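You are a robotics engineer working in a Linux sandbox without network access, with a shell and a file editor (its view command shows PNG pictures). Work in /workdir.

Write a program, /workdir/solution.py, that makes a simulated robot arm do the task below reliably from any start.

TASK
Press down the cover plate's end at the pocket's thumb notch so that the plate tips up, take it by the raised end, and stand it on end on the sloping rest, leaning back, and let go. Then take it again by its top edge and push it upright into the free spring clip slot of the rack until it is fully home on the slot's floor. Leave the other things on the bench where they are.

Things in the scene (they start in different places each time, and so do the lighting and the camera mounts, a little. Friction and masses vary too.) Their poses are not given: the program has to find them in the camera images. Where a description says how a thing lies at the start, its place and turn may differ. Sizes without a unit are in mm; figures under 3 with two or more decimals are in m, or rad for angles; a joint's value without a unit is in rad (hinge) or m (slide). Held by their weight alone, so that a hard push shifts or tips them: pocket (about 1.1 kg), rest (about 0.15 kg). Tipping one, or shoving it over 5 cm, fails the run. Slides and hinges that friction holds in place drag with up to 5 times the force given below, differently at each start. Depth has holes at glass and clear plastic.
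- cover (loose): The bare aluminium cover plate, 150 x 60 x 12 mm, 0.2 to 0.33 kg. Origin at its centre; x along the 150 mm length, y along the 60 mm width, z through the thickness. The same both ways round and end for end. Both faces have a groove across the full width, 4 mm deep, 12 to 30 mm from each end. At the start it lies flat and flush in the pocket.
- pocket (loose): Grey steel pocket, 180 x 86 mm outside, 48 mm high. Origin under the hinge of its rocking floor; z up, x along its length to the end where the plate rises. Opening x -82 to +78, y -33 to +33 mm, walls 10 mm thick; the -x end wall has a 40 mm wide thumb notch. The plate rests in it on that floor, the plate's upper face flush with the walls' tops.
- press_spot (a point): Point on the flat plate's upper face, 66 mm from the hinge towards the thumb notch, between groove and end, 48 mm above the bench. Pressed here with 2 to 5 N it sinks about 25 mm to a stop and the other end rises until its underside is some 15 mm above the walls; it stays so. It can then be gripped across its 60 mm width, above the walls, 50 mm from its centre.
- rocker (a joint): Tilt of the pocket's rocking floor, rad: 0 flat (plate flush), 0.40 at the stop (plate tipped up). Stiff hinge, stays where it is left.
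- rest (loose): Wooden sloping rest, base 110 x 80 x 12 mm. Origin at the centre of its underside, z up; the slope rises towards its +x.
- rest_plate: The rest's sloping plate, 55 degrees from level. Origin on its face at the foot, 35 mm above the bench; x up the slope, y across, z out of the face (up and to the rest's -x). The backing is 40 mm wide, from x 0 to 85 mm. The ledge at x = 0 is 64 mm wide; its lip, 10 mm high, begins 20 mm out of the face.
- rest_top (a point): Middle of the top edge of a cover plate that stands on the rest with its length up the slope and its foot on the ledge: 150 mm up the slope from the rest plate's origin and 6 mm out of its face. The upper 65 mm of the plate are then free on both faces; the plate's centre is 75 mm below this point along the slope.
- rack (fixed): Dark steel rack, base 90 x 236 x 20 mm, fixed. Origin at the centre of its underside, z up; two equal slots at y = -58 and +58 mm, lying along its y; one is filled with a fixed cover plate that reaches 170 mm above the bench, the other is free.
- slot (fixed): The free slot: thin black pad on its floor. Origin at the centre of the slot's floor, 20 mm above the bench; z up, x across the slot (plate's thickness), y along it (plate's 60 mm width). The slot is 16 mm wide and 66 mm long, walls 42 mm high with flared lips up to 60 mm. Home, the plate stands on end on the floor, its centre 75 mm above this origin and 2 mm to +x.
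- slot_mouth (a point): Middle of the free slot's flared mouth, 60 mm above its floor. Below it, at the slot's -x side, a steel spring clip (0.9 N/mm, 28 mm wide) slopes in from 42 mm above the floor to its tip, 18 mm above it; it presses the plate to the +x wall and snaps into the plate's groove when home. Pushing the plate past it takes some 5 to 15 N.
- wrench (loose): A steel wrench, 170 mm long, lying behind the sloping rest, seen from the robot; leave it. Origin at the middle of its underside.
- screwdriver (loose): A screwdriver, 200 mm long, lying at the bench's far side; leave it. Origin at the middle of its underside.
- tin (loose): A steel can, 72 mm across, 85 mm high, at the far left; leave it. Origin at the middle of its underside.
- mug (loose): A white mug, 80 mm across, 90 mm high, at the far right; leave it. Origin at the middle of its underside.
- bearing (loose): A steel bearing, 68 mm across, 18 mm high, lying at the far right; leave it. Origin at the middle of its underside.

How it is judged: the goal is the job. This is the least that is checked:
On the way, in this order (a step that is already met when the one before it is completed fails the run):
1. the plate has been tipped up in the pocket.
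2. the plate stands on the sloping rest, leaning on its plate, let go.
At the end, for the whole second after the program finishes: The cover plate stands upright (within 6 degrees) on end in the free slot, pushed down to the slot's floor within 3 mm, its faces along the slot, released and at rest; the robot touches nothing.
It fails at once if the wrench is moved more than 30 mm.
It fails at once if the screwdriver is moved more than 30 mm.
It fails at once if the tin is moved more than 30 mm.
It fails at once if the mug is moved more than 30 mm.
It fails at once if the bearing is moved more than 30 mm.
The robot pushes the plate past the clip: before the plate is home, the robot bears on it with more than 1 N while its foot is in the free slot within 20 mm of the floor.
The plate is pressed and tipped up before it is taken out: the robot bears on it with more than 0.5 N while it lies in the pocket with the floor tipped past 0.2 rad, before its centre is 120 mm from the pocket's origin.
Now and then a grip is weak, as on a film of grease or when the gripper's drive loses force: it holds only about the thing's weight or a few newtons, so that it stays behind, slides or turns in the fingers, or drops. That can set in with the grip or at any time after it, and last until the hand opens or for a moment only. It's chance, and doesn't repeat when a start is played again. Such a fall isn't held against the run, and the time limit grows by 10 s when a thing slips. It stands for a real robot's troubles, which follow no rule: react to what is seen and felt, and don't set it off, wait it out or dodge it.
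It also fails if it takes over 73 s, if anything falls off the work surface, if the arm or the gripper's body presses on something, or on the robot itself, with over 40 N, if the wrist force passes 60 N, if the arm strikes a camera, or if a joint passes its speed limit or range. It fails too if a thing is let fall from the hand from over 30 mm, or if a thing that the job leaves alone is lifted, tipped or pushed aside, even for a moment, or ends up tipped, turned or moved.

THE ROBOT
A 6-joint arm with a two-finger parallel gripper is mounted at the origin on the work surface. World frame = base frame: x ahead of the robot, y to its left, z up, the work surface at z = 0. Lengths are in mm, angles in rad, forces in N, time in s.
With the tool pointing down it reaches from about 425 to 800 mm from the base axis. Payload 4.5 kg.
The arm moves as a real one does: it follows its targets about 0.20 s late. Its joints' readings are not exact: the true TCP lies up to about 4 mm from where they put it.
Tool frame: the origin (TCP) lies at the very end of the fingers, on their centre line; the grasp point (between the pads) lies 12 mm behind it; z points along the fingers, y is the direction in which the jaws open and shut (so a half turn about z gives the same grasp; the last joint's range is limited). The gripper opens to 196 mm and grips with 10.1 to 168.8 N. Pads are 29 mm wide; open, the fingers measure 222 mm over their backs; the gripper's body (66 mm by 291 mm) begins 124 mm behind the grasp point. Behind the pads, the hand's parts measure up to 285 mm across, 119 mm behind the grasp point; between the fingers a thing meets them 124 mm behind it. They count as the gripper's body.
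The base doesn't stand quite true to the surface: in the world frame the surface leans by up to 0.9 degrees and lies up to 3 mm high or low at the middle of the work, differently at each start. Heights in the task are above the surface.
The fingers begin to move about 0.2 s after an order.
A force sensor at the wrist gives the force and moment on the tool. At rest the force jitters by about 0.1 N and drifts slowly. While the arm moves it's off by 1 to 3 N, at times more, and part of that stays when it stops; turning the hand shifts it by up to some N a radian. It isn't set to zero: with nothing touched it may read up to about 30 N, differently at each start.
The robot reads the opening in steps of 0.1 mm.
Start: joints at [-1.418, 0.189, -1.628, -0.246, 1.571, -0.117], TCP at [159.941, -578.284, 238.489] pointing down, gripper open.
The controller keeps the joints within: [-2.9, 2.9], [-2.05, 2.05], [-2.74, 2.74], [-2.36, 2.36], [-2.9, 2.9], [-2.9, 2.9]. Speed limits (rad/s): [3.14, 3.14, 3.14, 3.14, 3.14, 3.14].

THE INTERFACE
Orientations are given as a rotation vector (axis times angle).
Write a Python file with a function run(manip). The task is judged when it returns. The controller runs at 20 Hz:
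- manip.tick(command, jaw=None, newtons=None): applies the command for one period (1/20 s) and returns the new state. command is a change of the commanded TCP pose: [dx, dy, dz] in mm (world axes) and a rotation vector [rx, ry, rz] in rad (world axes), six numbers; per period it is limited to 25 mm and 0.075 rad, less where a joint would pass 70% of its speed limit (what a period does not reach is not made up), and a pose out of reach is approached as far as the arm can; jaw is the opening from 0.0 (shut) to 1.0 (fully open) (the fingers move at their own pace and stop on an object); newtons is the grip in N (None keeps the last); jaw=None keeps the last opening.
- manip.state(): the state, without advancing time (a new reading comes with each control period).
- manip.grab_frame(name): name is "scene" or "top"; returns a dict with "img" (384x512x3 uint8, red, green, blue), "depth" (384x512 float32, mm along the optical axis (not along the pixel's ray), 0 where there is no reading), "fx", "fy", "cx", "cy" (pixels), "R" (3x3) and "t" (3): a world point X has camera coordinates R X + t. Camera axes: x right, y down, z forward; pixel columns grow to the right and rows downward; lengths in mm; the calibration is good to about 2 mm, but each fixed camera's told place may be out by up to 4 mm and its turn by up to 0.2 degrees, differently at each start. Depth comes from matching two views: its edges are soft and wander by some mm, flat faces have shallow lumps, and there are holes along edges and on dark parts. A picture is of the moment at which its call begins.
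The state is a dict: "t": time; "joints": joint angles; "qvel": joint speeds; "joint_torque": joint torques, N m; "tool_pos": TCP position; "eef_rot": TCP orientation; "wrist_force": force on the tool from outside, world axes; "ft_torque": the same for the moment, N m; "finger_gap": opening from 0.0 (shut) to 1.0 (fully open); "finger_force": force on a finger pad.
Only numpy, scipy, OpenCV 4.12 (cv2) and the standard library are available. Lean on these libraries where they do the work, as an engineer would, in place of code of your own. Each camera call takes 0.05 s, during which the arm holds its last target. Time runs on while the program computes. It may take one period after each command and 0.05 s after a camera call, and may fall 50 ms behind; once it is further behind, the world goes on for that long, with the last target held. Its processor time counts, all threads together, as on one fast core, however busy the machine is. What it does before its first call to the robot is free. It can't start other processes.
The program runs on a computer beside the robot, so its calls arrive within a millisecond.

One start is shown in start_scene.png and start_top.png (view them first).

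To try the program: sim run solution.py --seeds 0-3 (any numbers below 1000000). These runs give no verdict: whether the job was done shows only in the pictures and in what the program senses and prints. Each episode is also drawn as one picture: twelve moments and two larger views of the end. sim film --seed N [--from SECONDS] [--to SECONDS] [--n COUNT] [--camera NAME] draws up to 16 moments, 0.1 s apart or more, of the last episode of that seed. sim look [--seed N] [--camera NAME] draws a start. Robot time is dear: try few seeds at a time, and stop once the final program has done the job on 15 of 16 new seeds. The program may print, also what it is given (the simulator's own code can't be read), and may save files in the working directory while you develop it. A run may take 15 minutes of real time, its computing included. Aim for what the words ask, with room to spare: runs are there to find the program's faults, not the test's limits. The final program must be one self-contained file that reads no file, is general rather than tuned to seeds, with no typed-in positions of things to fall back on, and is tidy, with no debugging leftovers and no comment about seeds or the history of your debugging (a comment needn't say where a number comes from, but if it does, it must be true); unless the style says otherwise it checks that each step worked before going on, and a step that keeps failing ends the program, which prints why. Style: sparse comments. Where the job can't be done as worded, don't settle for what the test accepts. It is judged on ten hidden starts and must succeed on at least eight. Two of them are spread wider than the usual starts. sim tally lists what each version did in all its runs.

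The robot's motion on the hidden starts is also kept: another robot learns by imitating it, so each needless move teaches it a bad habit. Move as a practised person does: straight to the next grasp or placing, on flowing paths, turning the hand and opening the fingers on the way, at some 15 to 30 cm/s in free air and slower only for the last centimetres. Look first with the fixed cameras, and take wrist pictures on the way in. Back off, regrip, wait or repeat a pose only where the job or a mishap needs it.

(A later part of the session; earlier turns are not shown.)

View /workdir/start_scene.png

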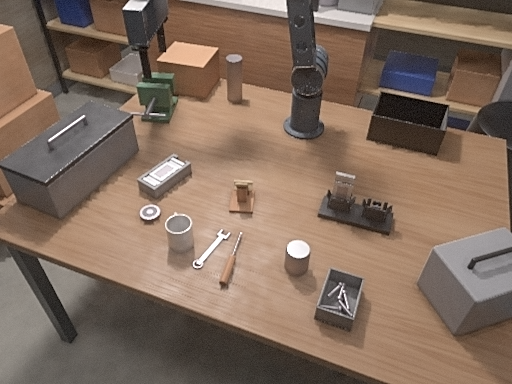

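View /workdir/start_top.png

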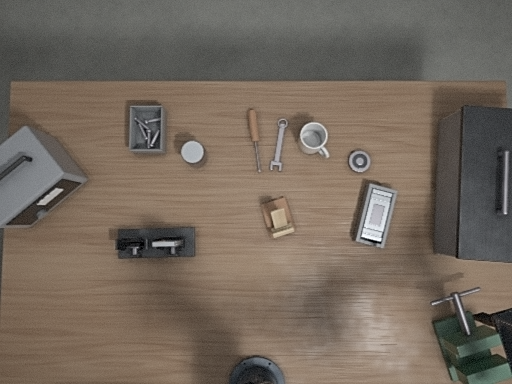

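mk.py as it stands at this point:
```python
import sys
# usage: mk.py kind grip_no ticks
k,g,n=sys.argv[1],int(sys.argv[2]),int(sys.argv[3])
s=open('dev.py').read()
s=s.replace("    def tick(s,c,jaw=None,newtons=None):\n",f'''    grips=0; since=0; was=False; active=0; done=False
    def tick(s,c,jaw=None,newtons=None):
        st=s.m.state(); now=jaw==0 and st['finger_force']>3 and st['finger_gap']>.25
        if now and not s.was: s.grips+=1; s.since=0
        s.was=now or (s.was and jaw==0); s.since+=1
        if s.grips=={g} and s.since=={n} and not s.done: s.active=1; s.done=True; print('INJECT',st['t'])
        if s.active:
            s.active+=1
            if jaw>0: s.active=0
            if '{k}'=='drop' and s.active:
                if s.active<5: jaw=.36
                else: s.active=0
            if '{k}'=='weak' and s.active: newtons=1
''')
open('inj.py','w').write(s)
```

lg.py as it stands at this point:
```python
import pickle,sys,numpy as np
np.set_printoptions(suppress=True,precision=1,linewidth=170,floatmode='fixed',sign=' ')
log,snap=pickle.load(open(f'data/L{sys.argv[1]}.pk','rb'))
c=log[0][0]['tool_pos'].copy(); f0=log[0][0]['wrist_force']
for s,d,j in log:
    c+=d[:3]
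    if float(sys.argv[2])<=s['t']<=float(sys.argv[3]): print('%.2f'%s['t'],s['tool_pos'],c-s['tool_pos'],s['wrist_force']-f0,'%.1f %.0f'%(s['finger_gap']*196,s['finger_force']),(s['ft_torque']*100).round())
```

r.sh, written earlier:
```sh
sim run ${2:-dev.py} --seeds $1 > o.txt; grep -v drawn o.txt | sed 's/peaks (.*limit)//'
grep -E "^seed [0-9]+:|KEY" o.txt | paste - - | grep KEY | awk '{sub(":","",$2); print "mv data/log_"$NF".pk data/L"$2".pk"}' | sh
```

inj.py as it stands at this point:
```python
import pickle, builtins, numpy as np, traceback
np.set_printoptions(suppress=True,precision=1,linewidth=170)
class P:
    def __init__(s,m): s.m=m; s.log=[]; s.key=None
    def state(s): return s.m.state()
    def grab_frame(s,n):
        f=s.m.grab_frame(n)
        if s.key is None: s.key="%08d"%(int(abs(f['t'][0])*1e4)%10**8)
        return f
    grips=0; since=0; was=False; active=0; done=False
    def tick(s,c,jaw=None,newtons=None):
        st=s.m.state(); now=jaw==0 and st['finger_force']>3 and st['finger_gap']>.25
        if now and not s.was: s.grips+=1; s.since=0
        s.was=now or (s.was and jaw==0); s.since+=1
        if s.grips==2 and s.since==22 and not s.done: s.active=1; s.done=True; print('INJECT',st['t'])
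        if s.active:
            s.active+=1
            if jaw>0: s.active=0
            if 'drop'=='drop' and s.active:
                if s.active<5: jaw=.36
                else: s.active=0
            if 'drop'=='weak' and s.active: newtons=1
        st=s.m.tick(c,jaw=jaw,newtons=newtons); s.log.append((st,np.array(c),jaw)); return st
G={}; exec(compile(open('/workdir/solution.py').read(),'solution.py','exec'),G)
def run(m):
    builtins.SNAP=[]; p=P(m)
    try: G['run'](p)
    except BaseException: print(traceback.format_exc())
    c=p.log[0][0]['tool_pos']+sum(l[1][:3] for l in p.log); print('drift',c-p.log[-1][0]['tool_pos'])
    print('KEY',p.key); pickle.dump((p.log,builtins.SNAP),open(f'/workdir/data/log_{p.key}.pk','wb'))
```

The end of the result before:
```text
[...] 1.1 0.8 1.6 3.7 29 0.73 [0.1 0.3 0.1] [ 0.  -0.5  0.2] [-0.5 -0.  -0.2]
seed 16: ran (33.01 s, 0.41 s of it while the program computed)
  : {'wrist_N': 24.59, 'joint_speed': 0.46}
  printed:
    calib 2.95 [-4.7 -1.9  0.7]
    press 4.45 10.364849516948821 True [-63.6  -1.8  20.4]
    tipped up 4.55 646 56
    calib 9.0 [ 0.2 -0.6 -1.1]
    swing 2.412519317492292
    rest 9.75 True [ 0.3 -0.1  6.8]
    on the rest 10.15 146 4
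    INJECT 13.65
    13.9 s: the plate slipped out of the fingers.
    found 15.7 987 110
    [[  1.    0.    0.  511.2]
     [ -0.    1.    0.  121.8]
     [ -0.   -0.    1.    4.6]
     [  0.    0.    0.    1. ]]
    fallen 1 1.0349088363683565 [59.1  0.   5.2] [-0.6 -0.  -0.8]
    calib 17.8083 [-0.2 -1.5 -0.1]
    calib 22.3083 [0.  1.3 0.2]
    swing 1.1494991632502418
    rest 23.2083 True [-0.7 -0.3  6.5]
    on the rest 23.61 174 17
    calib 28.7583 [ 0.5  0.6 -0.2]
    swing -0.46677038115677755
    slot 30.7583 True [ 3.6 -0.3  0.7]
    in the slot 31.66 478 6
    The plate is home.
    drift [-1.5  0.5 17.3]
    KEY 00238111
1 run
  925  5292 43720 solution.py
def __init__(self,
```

```bash
cd /workdir; python3 mk.py drop 2 22; python3 - <<'E'
s=open('inj.py').read()
s=s.replace("open('/workdir/solution.py').read()","open('/workdir/solution.py').read().replace('if min(option[:2]) > 0.3]','if min(option[:2]) > 0.3 and hasattr(self,\"x\")]; self.x=1')")
open('inj.py','w').write(s)
E
sh r.sh 16 inj.py| grep -v "^    hold"; python3 mk.py weak 2 3; sh r.sh 18 inj.py| grep -v "^    hold"; ls -t pics | head -2
```

```bash
cd /workdir; sed -n 355,925p solution.py
```

```text
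seed 16: ran (46.7 s, 1.5 s of it while the program computed)
  : {'wrist_N': 59.78, 'joint_speed': 0.43}
  printed:
    calib 3.0 [-4.7 -1.4  0.8]
    press 4.5 9.828517205905122 True [-63.6  -1.9  20.4]
    tipped up 4.6 639 62
    calib 9.05 [ 0.2 -1.  -1.2]
    swing 1.6097235687611477
    rest 9.85 True [ 0.1 -0.1  6.6]
    on the rest 10.25 151 2
    INJECT 13.75
    14.1 s: the plate slipped out of the fingers.
    found 15.8 1081 126
    [[  1.   -0.1   0.  487.2]
     [  0.1   1.   -0.  151.1]
     [ -0.    0.    1.    5.5]
     [  0.    0.    0.    1. ]]
    fallen 0 1.1249999999999991 [40.   0.  -3.5] [-0. -0. -1.]
    calib 17.5917 [ 0.3 -0.9  0.1]
    19.1 s: the fingers missed the plate.
    found 21.09 1097 79
    [[  1.   -0.1   0.  485.1]
     [  0.1   1.   -0.  151.8]
     [ -0.    0.    1.    5.1]
     [  0.    0.    0.    1. ]]
    fallen 0 1.1249999999999982 [40.  -0.  -3.5] [ 0. -0. -1.]
    calib 22.8667 [ 0.  -0.8 -0. ]
    24.4 s: the fingers missed the plate.
    found 26.37 1137 85
    [[  1.   -0.1   0.  485.9]
     [  0.1   1.   -0.  151.4]
     [  0.    0.    1.    5.3]
     [  0.    0.    0.    1. ]]
    fallen 0 1.1249999999999982 [40.   0.  -3.5] [ 0. -0. -1.]
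    calib 28.15 [ 0.3 -0.2  0.1]
    29.6 s: the fingers missed the plate.
    found 31.65 1139 111
    [[  1.   -0.1  -0.  486.3]
     [  0.1   1.   -0.  151.1]
     [  0.    0.    1.    5.4]
     [  0.    0.    0.    1. ]]
    fallen 0 1.1249999999999982 [40.  -0.  -3.5] [ 0. -0. -1.]
    calib 33.4333 [-0.1  0.2 -0.1]
    34.9 s: the fingers missed the plate.
    found 36.93 1129 69
    [[ -1.    0.1   0.  486.7]
     [ -0.1  -1.    0.  152.1]
     [  0.    0.    1.    5.2]
     [  0.    0.    0.    1. ]]
    fallen 0 1.1249999999999982 [40.  -0.  -3.5] [ 0. -0. -1.]
    calib 38.65 [-0.   0.4  0. ]
    40.1 s: the fingers missed the plate.
    found 42.15 1163 75
    [[  1.   -0.1  -0.  485.9]
     [  0.1   1.   -0.  152.1]
     [  0.    0.    1.    5.4]
     [  0.    0.    0.    1. ]]
    fallen 0 1.1249999999999982 [40.  -0.  -3.5] [-0. -0. -1.]
    calib 43.9 [0.  0.3 0. ]
    Stopped: too many mishaps, the last being that the fingers missed the plate.
    drift [-0.2 -0.   1.1]
    KEY 00238111
1 run
seed 18: ran (22.32 s, 0.23 s of it while the program computed)
  : {'wrist_N': 20.55, 'joint_speed': 0.44}
  printed:
    calib 2.625 [ 0.   0.8 -3.7]
    press 3.825 4.976999358058123 True [-63.   -0.4  22.1]
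    tipped up 3.92 454 50
    calib 8.675 [ 1.2 -0.4  0.1]
    swing -0.08774463546903577
    rest 9.425 True [ 1.3 -0.6  6.9]
    on the rest 9.82 90 10
    INJECT 11.975
    12.5 s: the plate turned in the fingers.
    rehold 12.93 593 10
    calib 14.425 [0.1 0.4 0.1]
    swing -0.1148348696673636
    slot 15.225 True [ 3.4  0.4 40.1]
    15.7 s: the plate caught in the slot's mouth.
    rehold 15.93 690 9
    calib 16.225 [-0.1 -0.4  0.1]
    swing -0.031089594957947782
    slot 16.975 True [ 1.1 -0.3 40.5]
    17.4 s: the plate caught in the slot's mouth.
    rehold 17.68 691 14
    calib 17.875 [ 0.1  0.4 -0.1]
    swing -0.33645761656953266
    slot 20.075 True [ 4.8 -0.1 -1.4]
    in the slot 20.98 434 6
    The plate is home.
    drift [-4.1  0.4 16.2]
    KEY 00108143
1 run
film_61_18.png
film_60_16.png
```

```text

    @staticmethod
    def align(camera, fixtures):
        """Shift a camera so that it sees the fixtures where the top camera does."""
        view = View(camera, camera.start_depth, camera.bare_bench)
        shifts = [fit(model, T, [view], [0, 1], 6)[:3, 3] - T[:3, 3] for model, T in fixtures]
        camera.pose = pose(-np.median(shifts, 0)) @ camera.pose

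    def add_obstacles(self, points):
        self.heights = np.maximum(self.heights, height_map(points, 5))
        self.envelope = cv2.dilate(self.heights, cv2.getStructuringElement(cv2.MORPH_ELLIPSE, (19, 19)))

    @staticmethod
    def lift_needed(points, heights):
        index = np.round((points[..., :2] + (0, 800)) / 5).astype(int)
        index = np.clip(index, 0, np.array(heights.shape) - 1)
        return (heights[index[..., 0], index[..., 1]] - points[..., 2]).max(-1)


# ---------------------------------------------------------------- motion

class Arm:
    def __init__(self, manip, bench_in_world):
        self.manip, self.bench_in_world = manip, bench_in_world.copy()
        self.state = manip.state()
        self.world_target = pose(self.state["tool_pos"], self.state["eef_rot"])
        self.jaw, self.newtons, self.holding = self.gap, GRIP_FORCE, False
        self.forces = deque([self.state["wrist_force"]], 4)

    @property
    def tool(self):
        return inv(self.bench_in_world) @ pose(self.state["tool_pos"], self.state["eef_rot"])

    @property
    def target(self):
        return inv(self.bench_in_world) @ self.world_target

    @property
    def gap(self):
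        return self.state["finger_gap"] * FULL_GAP

    @property
    def has_plate(self):
        return 55 < self.gap < 66

    def reach_margin(self, *tools):
        """Roughly how many mm the poses keep from the elbow's and the wrist's limits."""
        joints, stretch = inverse_kinematics(self.bench_in_world @ np.array(tools))
        wrist = (np.array([2.25, 2.7, 2.3]) - abs(joints[:, 3:])).min()
        return min(stretch.min() - STRETCH[0], STRETCH[1] - stretch.max(), 150 * wrist)

    def step(self, target):
        """One period, kept inside the controller's limits so that its target stays known."""
        world = self.bench_in_world @ target
        shift, spin = world[:3, 3] - self.world_target[:3, 3], rotvec_between(self.world_target, world)
        joints = np.diff(inverse_kinematics(np.array([self.world_target, world]))[0], axis=0)
        share = 1 / max(1, np.linalg.norm(shift) / 24, np.linalg.norm(spin) / 0.072, abs(joints).max() / 0.1)
        self.state = self.manip.tick(np.r_[shift, spin] * share, jaw=self.jaw / FULL_GAP, newtons=self.newtons)
        self.world_target[:3, :3] = turn(spin * share)[:3, :3] @ self.world_target[:3, :3]
        self.world_target[:3, 3] += shift * share
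        self.forces.append(self.state["wrist_force"])
        if self.holding and not self.has_plate:
            raise Mishap("the plate slipped out of the fingers")

    def wait(self, done, seconds):
        for _ in range(round(seconds / DT)):
            if done():
                return True
            self.step(self.target)
        return done()

    def arrive(self, within):
        return self.wait(lambda: np.linalg.norm((self.tool - self.target)[:3, 3]) < within, 0.6)

    def settle(self):
        self.arrive(2)
        if not self.arrive(4):
            self.world_target = pose(self.state["tool_pos"], self.state["eef_rot"])

    def follow(self, waypoints, offset=np.eye(4), rounding=14.0, each_step=None, glance=None):
        """Flow through the waypoints, which are poses of a frame in which the tool lies at offset."""
        start = self.target @ inv(offset)
        knots = np.array([np.r_[T[:3, 3], rotvec_between(start, T) * MM_PER_RAD] for T in [start, *waypoints]])
        along = np.r_[0, np.cumsum(np.linalg.norm(np.diff(knots, axis=0), axis=1) + 1e-6)]
        samples = np.linspace(0, along[-1], int(along[-1] / 2) + 4)
        path = np.array([np.interp(samples, along, column) for column in knots.T]).T
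        pad = int(2 * rounding) + 1
        path = np.pad(path, ((pad, pad), (0, 0)), "reflect", reflect_type="odd")
        path = gaussian_filter1d(path, rounding / 2, axis=0)[pad:-pad]

        def tools(points):
            T = np.tile(start, (len(points), 1, 1))
            T[:, :3, :3] = Rotation.from_rotvec(points[:, 3:] / MM_PER_RAD).as_matrix() @ start[:3, :3]
            T[:, :3, 3] = points[:, :3]
            return T @ offset

        def at(t):
            return tools(np.array([[np.interp(t, times, column) for column in path.T]]))[0]

        stretch = inverse_kinematics(self.bench_in_world @ tools(path))[1]
        path[:, :2] *= 1 + (1.3 * (np.clip(stretch, *STRETCH) - stretch) / np.hypot(*path[:, :2].T))[:, None]
        times = self.timing(path, inverse_kinematics(self.bench_in_world @ tools(path))[0])

        t, glance_due = 0.0, 0.55
        while t < times[-1]:
            t += DT
            if glance and glance_due < t < times[-1] - 0.3:
                # The target is held during a picture, so lead by half a period to keep the pace even.
                self.step(at(t + DT / 2))
                glance()
                t, glance_due = t + DT, t + 0.45
            else:
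                self.step(at(t))
            if each_step:
                each_step()

    @staticmethod
    def timing(path, joints):
        chords = np.diff(path, axis=0)
        lengths = np.linalg.norm(chords, axis=1) + 1e-9
        bend = np.linalg.norm(np.diff(chords / lengths[:, None], axis=0), axis=1) / lengths[1:]
        cap = np.minimum(SPEED, JOINT_SPEED * lengths / (abs(np.diff(joints, axis=0)).max(1) + 1e-9))
        speed = np.r_[0, np.clip(np.sqrt(ACCEL / (bend + 1e-9)), 15, np.maximum(cap[1:], 15)), 0]
        for i, length in enumerate(lengths):
            speed[i + 1] = min(speed[i + 1], np.sqrt(speed[i] ** 2 + 2 * ACCEL * length))
        for i, length in reversed(list(enumerate(lengths))):
            speed[i] = min(speed[i], np.sqrt(speed[i + 1] ** 2 + 2 * ACCEL * length))
        return np.r_[0, np.cumsum(2 * lengths / (speed[1:] + speed[:-1]))]

    def feel(self, way, speed, zero, limit, give=0.0):
        """Creep along a vector, yielding sideways, until the force passes the limit. Returns whether it did."""
        distance = np.linalg.norm(way)
        direction = way / distance
        for _ in range(int(np.ceil(distance / (speed * DT)))):
            force = self.state["wrist_force"] - zero
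            if -force @ direction > limit:
                return True
            side = force - direction * (force @ direction)
            size = np.linalg.norm(side) + 1e-9
            aside = side / size * min(give * max(size - 1.5, 0), 0.8)
            self.step(pose(direction * min(speed * DT, distance) + aside) @ self.target)
            distance -= speed * DT
        return False

    def relax(self):
        self.step(pose((self.tool - self.target)[:3, 3]) @ self.target)

    def force_now(self):
        return np.mean(self.forces, 0)


# ---------------------------------------------------------------- the job

class Job:
    """Each step returns the step that follows it."""

    def __init__(self, manip):
        self.manip = manip
        self.bench = Bench(manip)
        self.arm = Arm(manip, self.bench.cameras[0].bench_in_world)
        self.plate = self.bench.pocket @ FLAT_IN_POCKET
        self.hold = None
        self.floor = np.eye(4)
        self.leave = np.zeros(3)
        self.slipping = False
        self.rested = False

    def do(self):
        step, mishaps = self.press, 0
        while step:
            try:
                step = step()
            except Mishap as mishap:
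                mishaps += 1
                if mishaps > MAX_MISHAPS:
                    raise GiveUp(f"too many mishaps, the last being that {mishap}")
                print(f"{self.arm.state['t']:.1f} s: {mishap}.")
                step = self.recover(step)

    # -- looking

    def look(self, cameras=None, calibrate=False, with_rest=True):
        """Views, and the tool's pose in the last. To calibrate is to place the arm by its hand in the first."""
        arm, bench = self.arm, self.bench
        shots = []
        for camera in cameras or bench.cameras:
            arm.state = self.manip.state()
            shots.append((camera, arm.tool, mean_depth([self.manip.grab_frame(camera.name)])))
        shift = np.zeros(3)
        if calibrate:
            camera, tool, depth = shots[0]
            shift = (fit(HAND_BODY, tool, [View(camera, depth, camera.backdrop)], [0, 1, 2], 3) - tool)[:3, 3]
            print("calib", arm.state["t"], shift.round(1))  # DBG
            if np.linalg.norm(shift) > 14:
                shift = np.zeros(3)
            arm.bench_in_world = arm.bench_in_world @ pose(-shift)
        known = [placed(POCKET + placed(ROCKER, self.floor), bench.pocket)] + [placed(REST, bench.rest)] * with_rest
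        views = []
        for camera, tool, depth in shots:
            background = camera.backdrop
            for model in known + [placed(hand_model(arm.gap), pose(shift) @ tool)]:
                background = camera.drawn_over(background, model)
            views.append(View(camera, depth, background))
        return views, pose(shift) @ shots[-1][1]

    def confirm(self, what):
        views, _ = self.look()
        self.dbg(what, self.plate, views)  # DBG
        nudged = max((self.plate @ pose(d * Z) for d in (0, -4, 4)), key=lambda plate: evidence(plate, views))
        if not is_seen(nudged, views, 25):
            raise Mishap(f"the plate is not {what}")

    def dbg(self, what, expected, views):  # DBG
        import builtins  # DBG
        print(what, round(self.arm.state["t"], 2), *votes(expected, views))  # DBG
        getattr(builtins, "SNAP", []).append((expected, [(v.camera.name, v.camera.pose, v.depth, v.background) for v in views]))  # DBG

    def slipped(self, tool, swing, slide=0):
        """The held plate's pose, had it swung about the pads and slid along its length."""
        return tool @ PADS @ turn(swing * Y) @ inv(PADS) @ inv(self.hold) @ pose(-slide * X)

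    def check_hold(self, views, tool):
        kept = evidence(self.slipped(tool, 0), views)
        swung = max(evidence(self.slipped(tool, a), views) for a in np.radians([-15, 12, 22, 32, 44, 56]))
        self.dbg(f"hold {kept} {swung}", self.slipped(tool, 0), views)  # DBG
        if swung - kept > 30 + 0.3 * abs(kept):
            raise Mishap("the plate turned in the fingers")

    def glance(self):
        self.check_hold(*self.look(self.bench.cameras[1:]))

    # -- moving

    def crossing(self, start, goal, offset):
        """Waypoints from start to goal that arch over whatever stands between them."""
        points = apply(offset, [(0, y, z) for z in (0, -65) for y in (-25, 25)]
                       + [(x, y, -136) for x in (-20, 20) for y in np.linspace(-125, 125, 6)])
        if self.hold is not None:
            points = np.vstack([points, apply(offset @ inv(self.hold), [(x, 0, -6) for x in (-75, -25, 25, 75)])])
        spin, shares = rotvec_between(start, goal), np.linspace(0, 1, 25)
        poses = np.array([turn(spin * s) @ start for s in shares])
        poses[:, :3, 3] = start[:3, 3] + np.outer(shares, (goal - start)[:3, 3])
        radius = np.hypot(poses[:, 0, 3], poses[:, 1, 3])
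        nearest = min(450, radius[0], radius[-1])
        poses[:, :2, 3] *= np.maximum(1, (nearest + 0.3 * (radius - nearest)) / radius)[:, None]
        swept = np.array([apply(T, points) for T in poses])
        if self.hold is not None:
            # Room also for the plate hanging down, should it swing in the fingers.
            swept = np.concatenate([swept, swept[:, :2] - 118 * Z], axis=1)
        lift = np.maximum(self.bench.lift_needed(swept, self.bench.envelope) + 22, 0)
        for i in range(len(lift)):
            for j in range(i + 2, len(lift)):
                lift[i:j + 1] = np.maximum(lift[i:j + 1], np.linspace(lift[i], lift[j], j - i + 1))
        poses[:, 2, 3] += lift
        return [start, *poses, goal]

    def reach(self, tool, approach=35):
        self.arm.follow(self.crossing(self.arm.target, tool @ pose(-approach * Z), np.eye(4)) + [tool], rounding=22)

    def carry(self, arrival):
        """Bring the held plate's foot through the given poses, watching that it stays put in the hand."""
        arm, offset = self.arm, inv(FOOT) @ self.hold
        start = pose(self.leave) @ arm.target @ inv(offset)
        self.leave = np.zeros(3)
        if np.linalg.norm((arrival[-1] - start)[:2, 3]) > 30:
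            arrival = self.crossing(start, arrival[0], offset) + arrival[1:]
        else:
            arrival = arrival[-1:]
        arm.follow(arrival, offset, 18, glance=self.glance)
        arm.arrive(9)
        views, tool = self.look(calibrate=True)
        self.check_hold(views, tool)
        pads = tool @ PADS
        swung = fit(placed(PLATE, inv(PADS) @ inv(self.hold)), pads, views, [4], 3)
        print("swing", np.degrees((inv(pads) @ swung)[0, 2]))  # DBG
        if np.linalg.norm(rotvec_between(pads, swung)) > np.radians(5):
            raise Mishap("the plate turned in the fingers")

    def foot(self, tool):
        return tool @ inv(self.hold) @ FOOT

    def grip(self, hold, leave, forces=(GRIP_FORCE,)):
        arm = self.arm
        arm.arrive(10)
        arm.jaw = 0
        for newtons in forces:
            arm.newtons = newtons
            arm.wait(lambda: arm.state["finger_force"] > 0.6 * newtons or arm.gap < 55, 0.8)
            if not arm.has_plate:
                arm.jaw = OPEN_GAP
                raise Mishap("the fingers missed the plate")
        self.hold, self.leave, arm.holding = hold.copy(), leave, True
        self.hold[:3, 3] = (inv(self.plate) @ arm.tool)[:3, 3] * (1, 0, 1)

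    def let_go(self):
        arm = self.arm
        self.plate, self.hold, self.slipping = arm.tool @ inv(self.hold), None, False
        arm.jaw, arm.holding = OPEN_GAP, False
        if not arm.wait(lambda: arm.gap > 68, 1.5):
            raise GiveUp("the gripper does not open")

    def top_edge_hold(self):
        home = self.bench.slot @ IN_SLOT
        return first_good([grasp(60, lean) for lean in np.radians(range(90, 44, -5))],
                          lambda h: self.arm.reach_margin(pose(60 * Z) @ self.plate @ h, home @ h), 40)

    # -- steps

    def press(self):
        arm, bench = self.arm, self.bench

        def tool_at(x, z, spin):
            return bench.pocket @ pose((x, 0, z), spin * Z) @ DOWN

        spin = first_good((0, 0.4, -0.4, 0.8, -0.8, 1.57, -1.57),
                          lambda s: -bench.lift_needed(apply(tool_at(-66, 20, s), HAND_ROOM), bench.heights), 8)
        arm.jaw = 0
        self.reach(tool_at(-67, 60, spin))
        arm.arrive(12)
        self.look(bench.cameras[:1], calibrate=True)
        zero = arm.force_now()
        for goal in (tool_at(-66, 47, spin), tool_at(-64, 25, spin)):
            arm.feel((goal - arm.target)[:3, 3], 48, zero, 32)
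        drag = (arm.state["wrist_force"] - zero)[2]
        hit = arm.feel(-12 * Z, 16, zero, min(drag + 5, 34))
        print("press", arm.state["t"], drag, hit, (inv(bench.pocket) @ arm.tool)[:3, 3].round(1))  # DBG
        arm.relax()
        self.floor = ROCKED
        self.plate = bench.pocket @ TIPPED_UP
        self.confirm("tipped up")
        return self.take_raised_end

    def take_raised_end(self):
        arm, bench = self.arm, self.bench
        hold = first_good([self.hold_above(self.plate, 57, lean, 52) for lean in np.radians([37, 42, 32, 47, 27, 52, 22])],
                          lambda h: arm.reach_margin(self.plate @ h, bench.rest @ ON_REST @ h), 45)
        tool = self.plate @ hold

        def open_when_clear():
            if arm.target[2, 3] > 40:
                arm.jaw = OPEN_GAP

        if arm.target[2, 3] < 48:
            above = pose((72 - arm.target[2, 3]) * Z) @ arm.target
            arm.follow([above, pose(20 * Z - 30 * bench.pocket[:3, 0]) @ tool, tool], each_step=open_when_clear)
        else:
            self.reach(tool)
        self.grip(hold, 45 * Z)
        return self.stand_on_rest

    @staticmethod
    def hold_above(plate, along, lean, height):
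        """A grasp that keeps the fingertips above a height."""
        tool = plate @ grasp(along, lean)
        lowest = apply(tool, FINGERTIPS)[:, 2].min()
        return inv(plate) @ pose(max(height - lowest, 0) * Z) @ tool

    def stand_on_rest(self):
        arm, face = self.arm, self.bench.rest @ REST_FACE
        # A plate that has swung down in the fingers is set in foot first and then leaned back.
        length = self.foot(arm.tool)[:3, 0]
        steep = np.clip(np.arcsin(length[2]) - SLOPE, 0, np.pi / 2 - SLOPE) * self.slipping
        seat = face @ pose((6 * np.sin(steep), 0, 6.7), -steep * Y)
        out = 1 - steep / (np.pi / 2 - SLOPE)
        self.carry([seat @ pose((40, 0, 15 * out)), seat @ pose((16, 0, 4 * out))])
        zero = arm.force_now()
        touched = (arm.feel((seat @ pose(2 * X) - self.foot(arm.target))[:3, 3], 40, zero, 4)
                   or arm.feel(-12 * seat[:3, 0], 15, zero, 2.5))
        print("rest", arm.state["t"], touched, (inv(face) @ self.foot(arm.tool))[:3, 3].round(1))  # DBG
        arm.relax()
        if not touched or abs((inv(seat) @ self.foot(arm.tool))[0, 3]) > 12:
            arm.follow([pose(25 * seat[:3, 0]) @ arm.target])
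            raise Mishap("the plate's foot did not find the ledge")
        if steep > 0.05:
            offset = inv(FOOT) @ self.hold
            leaned = [self.foot(arm.target) @ turn(steep * share * Y) for share in np.linspace(1, 0.2, 9)]
            arm.follow([first_good(leaned, lambda T: arm.reach_margin(T @ offset), 8)], offset)
            arm.arrive(3)
        self.let_go()
        self.plate = self.bench.rest @ ON_REST @ pose((inv(face) @ self.plate)[1, 3] * Y)
        self.confirm("on the rest")
        return self.take_top_edge

    def take_top_edge(self):
        arm, hold = self.arm, self.top_edge_hold()
        self.rested = True
        tool = self.plate @ hold
        if np.linalg.norm((tool - arm.target)[:3, 3]) < 40:
            arm.follow([arm.target @ pose(-28 * Z), tool @ pose(-32 * Z), tool])
        else:
            self.reach(tool)
        self.grip(hold, self.plate[:3, :3] @ (28, 0, 6))
        return self.bring_to_slot

    def bring_to_slot(self):
        self.carry([self.bench.slot @ pose((0.5, 0, z)) @ ENTERING for z in (105, 68)])
        return self.push_home

    def push_home(self):
        arm, slot = self.arm, self.bench.slot
        zero, down = arm.force_now(), -slot[:3, 2]

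        def height(tool):
            return (inv(slot) @ self.foot(tool))[2, 3]

        stopped = False
        if height(arm.target) > 58:
            stopped = arm.feel(apply(slot, (0.5, 0, 54)) - self.foot(arm.target)[:3, 3], 60, zero, 15, 0.08)
        stopped = (stopped or arm.feel(down * max(height(arm.target) - 22, 0.1), 55, zero, 16, 0.08)
                   or arm.feel(down * max(height(arm.target) - 3, 0.1), 35, zero, 22, 0.06)
                   or arm.feel(down * 14, 16, zero, 18, 0.05))
        reached = height(arm.tool)
        print("slot", arm.state["t"], stopped, (inv(slot) @ self.foot(arm.tool))[:3, 3].round(1))  # DBG
        arm.relax()
        if stopped and reached > 24:
            arm.follow([pose((68 - reached) * Z) @ arm.target])
            raise Mishap("the plate caught in the slot's mouth")
        self.let_go()
        self.plate = slot @ IN_SLOT
        arm.follow([arm.target @ pose(-55 * Z)])
        self.confirm("in the slot")
        if not stopped or abs(reached) > 5:
            raise Mishap("the plate was not felt to reach the slot's floor")
        return None

    # -- mishaps

    def recover(self, step):
        arm = self.arm
        arm.holding = False
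        arm.settle()
        if self.hold is not None and arm.has_plate:
            views, tool = self.look()
            guess = max((self.slipped(tool, a, d) for a in np.radians(range(-36, 91, 6)) for d in (0, 8, 16)),
                        key=lambda plate: evidence(plate, views))
            self.hold, self.slipping = inv(fit(PLATE, guess, views, [0, 2, 4])) @ tool, True
            self.dbg("rehold", tool @ inv(self.hold), views)  # DBG
            arm.holding = True
            return self.bring_to_slot if step == self.push_home else step
        self.hold, self.slipping = None, False
        if arm.target[2, 3] < 90:
            arm.follow([pose((110 - arm.target[2, 3]) * Z) @ arm.target])
        arm.jaw = OPEN_GAP
        azimuth = np.arctan2(arm.target[1, 3], arm.target[0, 3])
        for aside in (0, -np.sign(azimuth) * 0.6):
            self.reach(turn((azimuth + aside) * Z) @ pose((390, 0, 250)) @ DOWN, 0)
            arm.arrive(10)
            step = self.find_plate()
            if step:
                return step
        raise GiveUp("the plate is nowhere to be seen")

    def find_plate(self):
        """Locate the plate and the rest anew; returns the step to go on with."""
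        bench = self.bench
        views, _ = self.look(with_rest=False)
        loaded = fit(REST + placed(PLATE, ON_REST), bench.rest, views, [0, 1, 5], 8)
        plate = fit(PLATE, loaded @ ON_REST, views, [0, 1, 2, 4, 5])
        if is_seen(plate, views, 250) and abs((inv(loaded @ ON_REST) @ plate)[:3, 3] / (5, 20, 5)).max() < 1:
            bench.rest = loaded
            self.plate = loaded @ ON_REST @ pose((inv(loaded) @ plate)[1, 3] * Y)
            return self.take_top_edge
        cost, rough = match(things_seen(views[0].camera, views[0].depth, 225), REST)
        bench.rest = fit(REST, rough if cost < 2.5 else bench.rest, views, [0, 1, 5], 6)
        views = [View(v.camera, v.depth, v.camera.drawn_over(v.background, placed(REST, bench.rest))) for v in views]
        guesses = [bench.pocket @ TIPPED_UP, bench.pocket @ FLAT_IN_POCKET,
                   max((bench.slot @ pose(z * Z) @ IN_SLOT for z in range(0, 50, 6)), key=lambda T: evidence(T, views)),
                   *plate_guesses(views)]
        guesses = sorted(guesses, key=lambda T: -evidence(T, views))[:3]
        plate = max((fit(PLATE, T, views, list(range(6)), 6) for T in guesses), key=lambda T: evidence(T, views))
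        self.dbg("found", plate, views)  # DBG
        print(plate.round(2))  # DBG
        if not is_seen(plate, views, 200):
            return None
        # Of the plate's like poses, keep the one with x uphill and z up or, if it is steep, towards the robot.
        plate = plate if plate[2, 0] > 0 else plate @ END_FOR_END
        facing = plate[2, 2] if plate[2, 0] < 0.9 else -plate[:2, 2] @ plate[:2, 3]
        self.plate = plate if facing > 0 else plate @ DOWN
        for floor, step in ((np.eye(4), self.press), (ROCKED, self.take_raised_end)):
            off = inv(bench.pocket @ floor @ FLAT_IN_POCKET) @ self.plate
            if (abs(off[:3, 3]) < (12, 6, 5)).all() and off[2, 2] > 0.994 and abs(off[0, 1]) < 0.1:
                self.plate = bench.pocket @ floor @ FLAT_IN_POCKET @ pose(off[0, 3] * X)
                return step
        if self.rested and (abs((inv(bench.slot) @ self.plate @ FOOT)[:3, 3] - 20 * Z) < (12, 10, 30)).all():
            return self.take_in_slot
        if self.plate[2, 3] < 8:
            self.plate = pose((*self.plate[:2, 3], 6), np.arctan2(self.plate[1, 0], self.plate[0, 0]) * Z)
        top = views[0].camera
        others = things_seen(top, top.erased(cv2.medianBlur(views[0].depth, 3), placed(PLATE, self.plate)), 225)
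        bench.add_obstacles(others[others[:, 2] > 7])
        return self.take_fallen

    def take_in_slot(self):
        arm, hold = self.arm, self.top_edge_hold()
        self.reach(self.plate @ hold)
        self.grip(hold, np.zeros(3))
        upright = self.bench.slot @ ENTERING
        upright[:3, 3] = self.foot(arm.target)[:3, 3]
        arm.follow([upright], inv(FOOT) @ self.hold)
        arm.arrive(2)
        return self.push_home

    def fallen_grasps(self):
        """(margin for taking, margin for standing on the rest, plate, hold); 1 is ample and 0 is none."""
        arm, bench = self.arm, self.bench
        fingers = np.array([(x, s * y, z) for z in range(0, -136, -10) for x in (-16, -8, 0, 8, 16)
                            for y in (38, 43, 48) for s in (-1, 1)])
        for plate in (self.plate, self.plate @ END_FOR_END):
            for along in (40, 55, 20, 0, -20, -38, 66, -55, -66):
                for lean in np.radians([25, 35, 15, 45, 0, 60, 75, 90]):
                    hold = self.hold_above(plate, along, lean, 2.5)
                    lift = bench.lift_needed(apply(plate @ hold, fingers), bench.heights) + 2
                    hold = inv(plate) @ pose(max(lift, 0) * Z) @ plate @ hold
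                    tool = plate @ hold
                    bite = 6 - apply(hold, [(-14.5, 0, 0), (14.5, 0, 0)])[:, 2].min()
                    taking = min(arm.reach_margin(tool) / 20, (bite - 5) / 4, (-tool[2, 2] - 0.7) * 15,
                                 -bench.lift_needed(apply(tool, HAND_ROOM), bench.heights) / 10 - 0.8)
                    standing = min(arm.reach_margin(bench.rest @ ON_REST @ hold) / 20, (along + 45) / 7,
                                   (plate[2, 0] + 0.35) * 5)
                    yield taking, standing, plate, hold

    def take_fallen(self):
        arm = self.arm
        if abs(self.plate[2, 1]) > 0.75:
            raise GiveUp("the plate lies on its long edge, where it cannot be taken across its width")
        options = list(self.fallen_grasps())
        direct = [option for option in options if min(option[:2]) > 0.3]
        taking, _, self.plate, hold = (first_good(direct, lambda option: min(option[:2]), 0.7) if direct
                                       else first_good(options, lambda option: option[0], 0.7))
        print("fallen", len(direct), taking, hold[:3, 3], hold[:3, 2])  # DBG
        if taking <= 0:
            raise GiveUp("there is no room to take the plate where it fell")
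        tool, arm.jaw = self.plate @ hold, TIGHT_GAP
        arm.follow(self.crossing(arm.target, pose(60 * Z) @ tool, np.eye(4)) + [pose(16 * Z) @ tool])
        arm.arrive(8)
        self.look(self.bench.cameras[:1], calibrate=True)
        # On the bare bench the rounded fingertips get a hold only if they go right down to it.
        on_bench = apply(tool, FINGERTIPS)[:, 2].min() < 9
        if arm.feel((tool - arm.target)[:3, 3] - 15 * Z * on_bench, 18, arm.force_now(), 3):
            arm.relax()
            if arm.tool[2, 3] > tool[2, 3] + 3:
                raise Mishap("a finger met something on its way down")
            arm.step(pose(1.0 * Z) @ arm.target)
        self.grip(hold, 45 * Z, (25, GRIP_FORCE))
        return self.stand_on_rest if direct else self.lay_in_the_open

    def lay_in_the_open(self):
        """Set the plate down where it can be taken again in a grasp that suits the rest."""
        arm, bench = self.arm, self.bench
        outline = [(x, y, 0) for x in range(-60, 61, 20) for y in (-20, 20)]
        spots = [turn(a * Z) @ pose((r, 0, 6)) for a in np.arange(-0.8, 0.81, 0.05) for r in range(430, 621, 20)]
        spots = [T for T in spots if bench.lift_needed(apply(T, outline), bench.envelope) < 0
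                 and arm.reach_margin(T @ self.hold, T @ grasp(40, 0.5)) > 20]
        if not spots:
            raise GiveUp("there is no free place to lay the plate down")
        spot = min(spots, key=lambda T: np.linalg.norm((T - self.plate)[:3, 3]))
        self.carry([pose(z * Z) @ spot @ FOOT for z in (45, 14)])
        arm.feel(-22 * Z, 20, arm.force_now(), 3)
        arm.relax()
        self.let_go()
        self.plate = spot
        self.confirm("on the bench")
        return self.take_fallen


def run(manip):
    try:
        Job(manip).do()
        print("The plate is home.")
    except GiveUp as reason:
        print(f"Stopped: {reason}.")
```

```bash
cd /workdir; python3 lg.py 16 18.4 19.4; echo;  python3 lg.py 18 14.7 15.5; echo; python3 lg.py 18 16.6 17.2; echo; python3 lg.py 18 18.3 19.5; python3 - <<'E'
import pickle,numpy as np
for sd in (18,):
    log,_=pickle.load(open(f'data/L{sd}.pk','rb'))
E
```

```text
18.44 [ 531.5  157.5    9.5] [-0.1  0.4 -3.8] [ 1.9  1.4  0.4] 72.0 0 [-20.0 -23.0  23.0]
18.49 [ 531.5  157.5    8.6] [-0.1  0.5 -3.8] [ 1.4  1.7  0.1] 72.0 0 [-20.0 -24.0  22.0]
18.54 [ 531.5  157.5    7.7] [-0.1  0.5 -3.8] [ 1.7  1.7  0.5] 72.0 0 [-20.0 -24.0  22.0]
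18.59 [ 531.5  157.5    6.8] [-0.2  0.5 -3.8] [ 2.0  1.3  0.5] 72.0 0 [-21.0 -24.0  23.0]
18.64 [ 531.5  157.5    5.9] [-0.1  0.5 -3.8] [ 1.7  1.6  0.6] 72.0 0 [-23.0 -23.0  22.0]
18.69 [ 531.5  157.6    5.0] [-0.1  0.5 -3.8] [ 1.8  1.6  0.5] 72.0 0 [-22.0 -24.0  23.0]
18.74 [ 531.4  157.6    4.1] [-0.1  0.4 -3.8] [ 1.5  1.5  0.0] 72.0 0 [-21.0 -24.0  22.0]
18.79 [ 531.4  157.7    3.2] [-0.1  0.4 -3.8] [ 1.6  1.2 -0.1] 72.0 0 [-22.0 -24.0  23.0]
18.84 [ 531.4  157.7    2.3] [-0.1  0.4 -3.8] [ 1.3  1.6  0.3] 72.0 0 [-21.0 -24.0  22.0]
18.89 [ 531.4  157.8    1.4] [-0.1  0.3 -3.8] [ 1.5  1.3  0.4] 72.0 0 [-20.0 -25.0  23.0]
18.94 [ 531.3  157.8    0.5] [-0.1  0.3 -3.8] [ 1.5  1.5  0.1] 72.0 0 [-20.0 -24.0  22.0]
18.99 [531.4 157.9  -0.3] [-0.2  0.3 -3.9] [-8.4 -2.4 19.9] 72.0 11 [-49.0 308.0  69.0]
19.04 [531.6 158.0  -0.4] [-0.1 -0.1  0.1] [-31.7 -10.5  49.5] 72.0 25 [-176.0  973.0  156.0]
19.09 [531.6 158.0  -0.4] [-0.1 -0.1  1.1] [-30.0  -9.9  47.8] 71.8 24 [-160.0  923.0  146.0]
19.14 [531.5 158.0  -0.3] [-0.1 -0.0  2.5] [-19.0  -5.9  31.9] 71.8 16 [-114.0  606.0  106.0]
19.19 [531.4 157.9  -0.2] [ 0.1  0.0  5.4] [ 0.2 -0.3  5.8] 72.0 3 [-42.0  26.0  29.0]
19.24 [ 530.8  157.8    0.1] [  0.6   0.2  10.8] [ 1.7  1.3 -1.0] 72.0 0 [-22.0 -25.0  23.0]
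19.29 [ 530.2  157.7    1.3] [  1.3   0.4  17.4] [ 1.5  1.6 -1.9] 72.0 0 [-19.0 -21.0  23.0]
19.34 [ 530.1  157.7    4.4] [  1.5   0.5  24.4] [ 1.3  1.5 -2.1] 76.7 0 [-21.0 -23.0  22.0]
19.39 [ 530.3  157.7    9.4] [  1.3   0.6  31.8] [ 2.4  2.1 -2.5] 80.1 0 [-20.0 -24.0  22.0]

14.72 [ 540.8  273.7  212.0] [ -0.2   0.1 -10.4] [ 0.2 -2.8 -3.9] 59.8 10 [-11.0  65.0  49.0]
14.78 [ 540.7  273.6  209.3] [ -0.1   0.2 -10.4] [ 0.2 -2.0 -3.2] 59.8 10 [-10.0  66.0  50.0]
14.82 [ 540.6  273.5  206.6] [ -0.0   0.3 -10.5] [ 0.8 -1.8 -3.0] 59.8 10 [-10.0  67.0  49.0]
14.88 [ 540.6  273.5  203.9] [  0.0   0.3 -10.6] [ 0.7 -1.5 -2.3] 59.8 10 [-10.0  65.0  49.0]
14.93 [ 540.7  273.5  201.3] [  0.0   0.3 -10.7] [ 0.6 -2.0 -3.6] 59.8 10 [-10.0  65.0  49.0]
14.97 [ 540.7  273.5  198.6] [  0.0   0.3 -10.7] [ 0.6 -2.1 -3.2] 59.8 10 [-10.0  65.0  50.0]
15.03 [ 540.7  273.5  195.8] [  0.1   0.3 -10.8] [ 0.5 -2.0 -3.6] 59.8 10 [-10.0  66.0  50.0]
15.07 [ 540.7  273.5  193.1] [  0.1   0.3 -10.8] [ 0.6 -2.1 -2.7] 59.8 10 [-10.0  65.0  49.0]
15.12 [ 540.7  273.5  190.4] [  0.1   0.3 -10.8] [ 0.8 -1.6 -2.5] 59.8 10 [-10.0  61.0  48.0]
15.18 [ 540.9  273.6  187.8] [ -0.0   0.2 -11.0] [-3.1 -1.3 10.0] 59.7 10 [ 28.0  76.0  55.0]
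15.22 [ 542.7  274.1  187.6] [ -1.9  -0.2 -13.5] [-1.2 -2.6 16.7] 59.8 10 [-26.0  26.0  47.0]
15.28 [ 542.6  274.0  184.8] [ 0.1  0.1  2.8] [ 1.1 -1.5 -3.7] 59.8 10 [-11.0  55.0  48.0]
15.32 [ 541.1  273.4  181.3] [ 1.6  0.7  7.7] [-1.1 -1.8 -8.7] 59.7 10 [ -9.0 107.0  49.0]
15.38 [ 540.8  273.3  181.3] [  1.8   0.8  10.9] [ 0.8 -1.9 -4.8] 59.8 10 [-10.0  56.0  49.0]
15.43 [ 541.0  273.4  183.0] [  1.5   0.7  14.8] [ 0.2 -1.5 -4.3] 59.8 10 [-12.0  73.0  49.0]
15.47 [ 541.4  273.5  186.0] [  1.1   0.6  19.2] [ 0.2 -1.5 -3.9] 59.8 10 [-9.0 63.0 49.0]

16.62 [ 541.5  273.7  206.3] [ -0.0   0.6 -10.9] [ 0.6 -2.2 -3.3] 59.8 10 [-11.0  74.0  50.0]
16.68 [ 541.5  273.7  203.5] [  0.0   0.5 -10.9] [ 0.4 -1.8 -2.8] 59.8 10 [-11.0  73.0  49.0]
16.73 [ 541.5  273.8  200.8] [  0.0   0.5 -10.9] [ 1.0 -2.0 -3.4] 59.8 10 [-11.0  72.0  49.0]
16.77 [ 541.6  273.8  198.1] [  0.0   0.5 -10.9] [ 0.7 -2.1 -4.0] 59.8 10 [-10.0  72.0  50.0]
16.82 [ 541.6  273.8  195.3] [  0.0   0.5 -10.9] [ 0.8 -1.6 -3.6] 59.8 10 [-11.0  73.0  49.0]
16.88 [ 541.6  273.9  192.5] [  0.0   0.4 -10.9] [ 0.8 -2.2 -3.1] 59.8 10 [-11.0  73.0  49.0]
16.93 [ 541.7  273.9  189.8] [  0.0   0.4 -10.9] [ 0.2 -1.4 -2.7] 59.8 10 [-11.0  72.0  49.0]
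16.98 [ 542.0  274.0  187.4] [ -0.2   0.4 -11.3] [-4.0 -2.0 13.2] 59.7 10 [-34.0  56.0  44.0]
17.02 [ 542.9  274.1  186.0] [-0.9 -0.2  1.4] [ 0.4 -0.3 -0.6] 59.7 10 [  7.0  84.0  51.0]
17.07 [ 541.8  273.7  183.1] [ 0.2  0.3  5.7] [ 0.6 -2.3 -7.6] 59.7 10 [-20.0  81.0  47.0]
17.12 [ 541.3  273.5  182.8] [ 0.6  0.5  9.2] [ 1.3 -1.9 -4.7] 59.7 10 [-12.0  65.0  48.0]
17.18 [ 541.1  273.4  183.8] [  0.8   0.5  13.7] [ 0.3 -2.0 -4.7] 59.7 10 [-10.0  89.0  49.0]

18.32 [ 541.8  273.5  203.6] [ -0.1   0.4 -10.8] [ 0.8 -1.9 -3.1] 59.7 10 [-11.0  75.0  48.0]
18.38 [ 541.9  273.5  200.9] [ -0.0   0.4 -10.9] [ 0.7 -2.0 -3.2] 59.7 10 [-12.0  75.0  50.0]
18.43 [ 541.9  273.5  198.2] [ -0.0   0.4 -10.9] [ 0.7 -2.1 -3.2] 59.7 10 [-12.0  75.0  49.0]
18.48 [ 541.9  273.5  195.4] [  0.0   0.4 -10.8] [ 1.2 -1.6 -3.0] 59.7 10 [-11.0  75.0  48.0]
18.52 [ 541.9  273.5  192.6] [  0.0   0.4 -10.9] [ 1.1 -1.6 -2.8] 59.7 10 [-11.0  75.0  49.0]
18.57 [ 541.9  273.5  189.9] [  0.0   0.4 -10.8] [ 0.4 -2.3 -3.0] 59.7 10 [-12.0  75.0  49.0]
18.62 [ 542.1  273.5  187.3] [ -0.1   0.4 -11.0] [-2.9 -3.4 10.6] 59.7 10 [-47.0  60.0  42.0]
18.68 [ 543.8  273.8  187.0] [ -2.0   0.0 -13.5] [ 3.0 -2.4  5.4] 59.7 10 [-9.0 39.0 50.0]
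18.73 [ 543.1  273.5  183.2] [ -1.1   0.3 -12.4] [ 0.9 -2.7 -3.3] 59.7 10 [-13.0  73.0  49.0]
18.77 [ 542.1  273.2  179.0] [-0.1  0.7 -9.9] [-1.2 -2.0 -3.7] 59.7 10 [-13.0 100.0  49.0]
18.82 [ 541.9  273.1  175.9] [ 0.0  0.7 -8.7] [ 1.4 -2.1 -2.9] 59.7 10 [-11.0  46.0  49.0]
18.88 [ 542.2  273.2  173.9] [-0.2  0.6 -8.4] [ 1.0 -1.9 -0.6] 59.7 10 [-14.0  38.0  43.0]
18.93 [ 542.5  273.4  172.2] [-0.5  0.5 -8.4] [ 0.9 -1.9  0.9] 59.7 10 [-16.0  45.0  42.0]
18.98 [ 542.6  273.5  170.3] [-0.6  0.3 -8.3] [ 1.0 -1.4  1.9] 59.7 10 [-14.0  47.0  41.0]
19.02 [ 542.6  273.6  168.5] [-0.5  0.3 -8.2] [ 0.8 -1.2  2.5] 59.7 10 [-11.0  45.0  42.0]
19.07 [ 542.6  273.6  166.6] [-0.5  0.2 -8.1] [ 1.2 -1.8  3.1] 59.7 10 [-11.0  41.0  42.0]
19.12 [ 542.6  273.7  164.9] [-0.5  0.2 -8.1] [ 1.1 -2.2  3.6] 59.7 10 [-11.0  39.0  42.0]
19.18 [ 542.3  273.6  162.6] [-0.2  0.2 -7.6] [ 1.5 -1.9  0.7] 59.7 10 [-5.0 45.0 43.0]
19.23 [ 542.0  273.5  160.4] [ 0.1  0.3 -7.1] [ 2.0 -1.5 -1.7] 59.7 10 [-6.0 31.0 44.0]
19.27 [ 542.0  273.5  158.5] [ 0.1  0.3 -7.0] [ 2.5 -1.5 -0.7] 59.7 10 [-9.0 23.0 43.0]
19.32 [ 542.1  273.5  156.8] [ 0.1  0.3 -6.7] [ 2.2 -1.9 -0.3] 59.7 10 [-10.0  22.0  43.0]
19.38 [ 542.1  273.5  155.1] [ 0.1  0.3 -5.9] [ 1.8 -2.0 -0.0] 59.7 10 [-9.0 19.0 42.0]
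19.43 [ 542.1  273.5  153.5] [ 0.1  0.3 -5.1] [ 2.0 -1.8 -0.1] 59.7 10 [-8.0 17.0 43.0]
19.48 [ 542.1  273.5  152.1] [ 0.1  0.3 -4.5] [ 2.5 -1.7 -0.3] 59.7 10 [-8.0 17.0 43.0]
```

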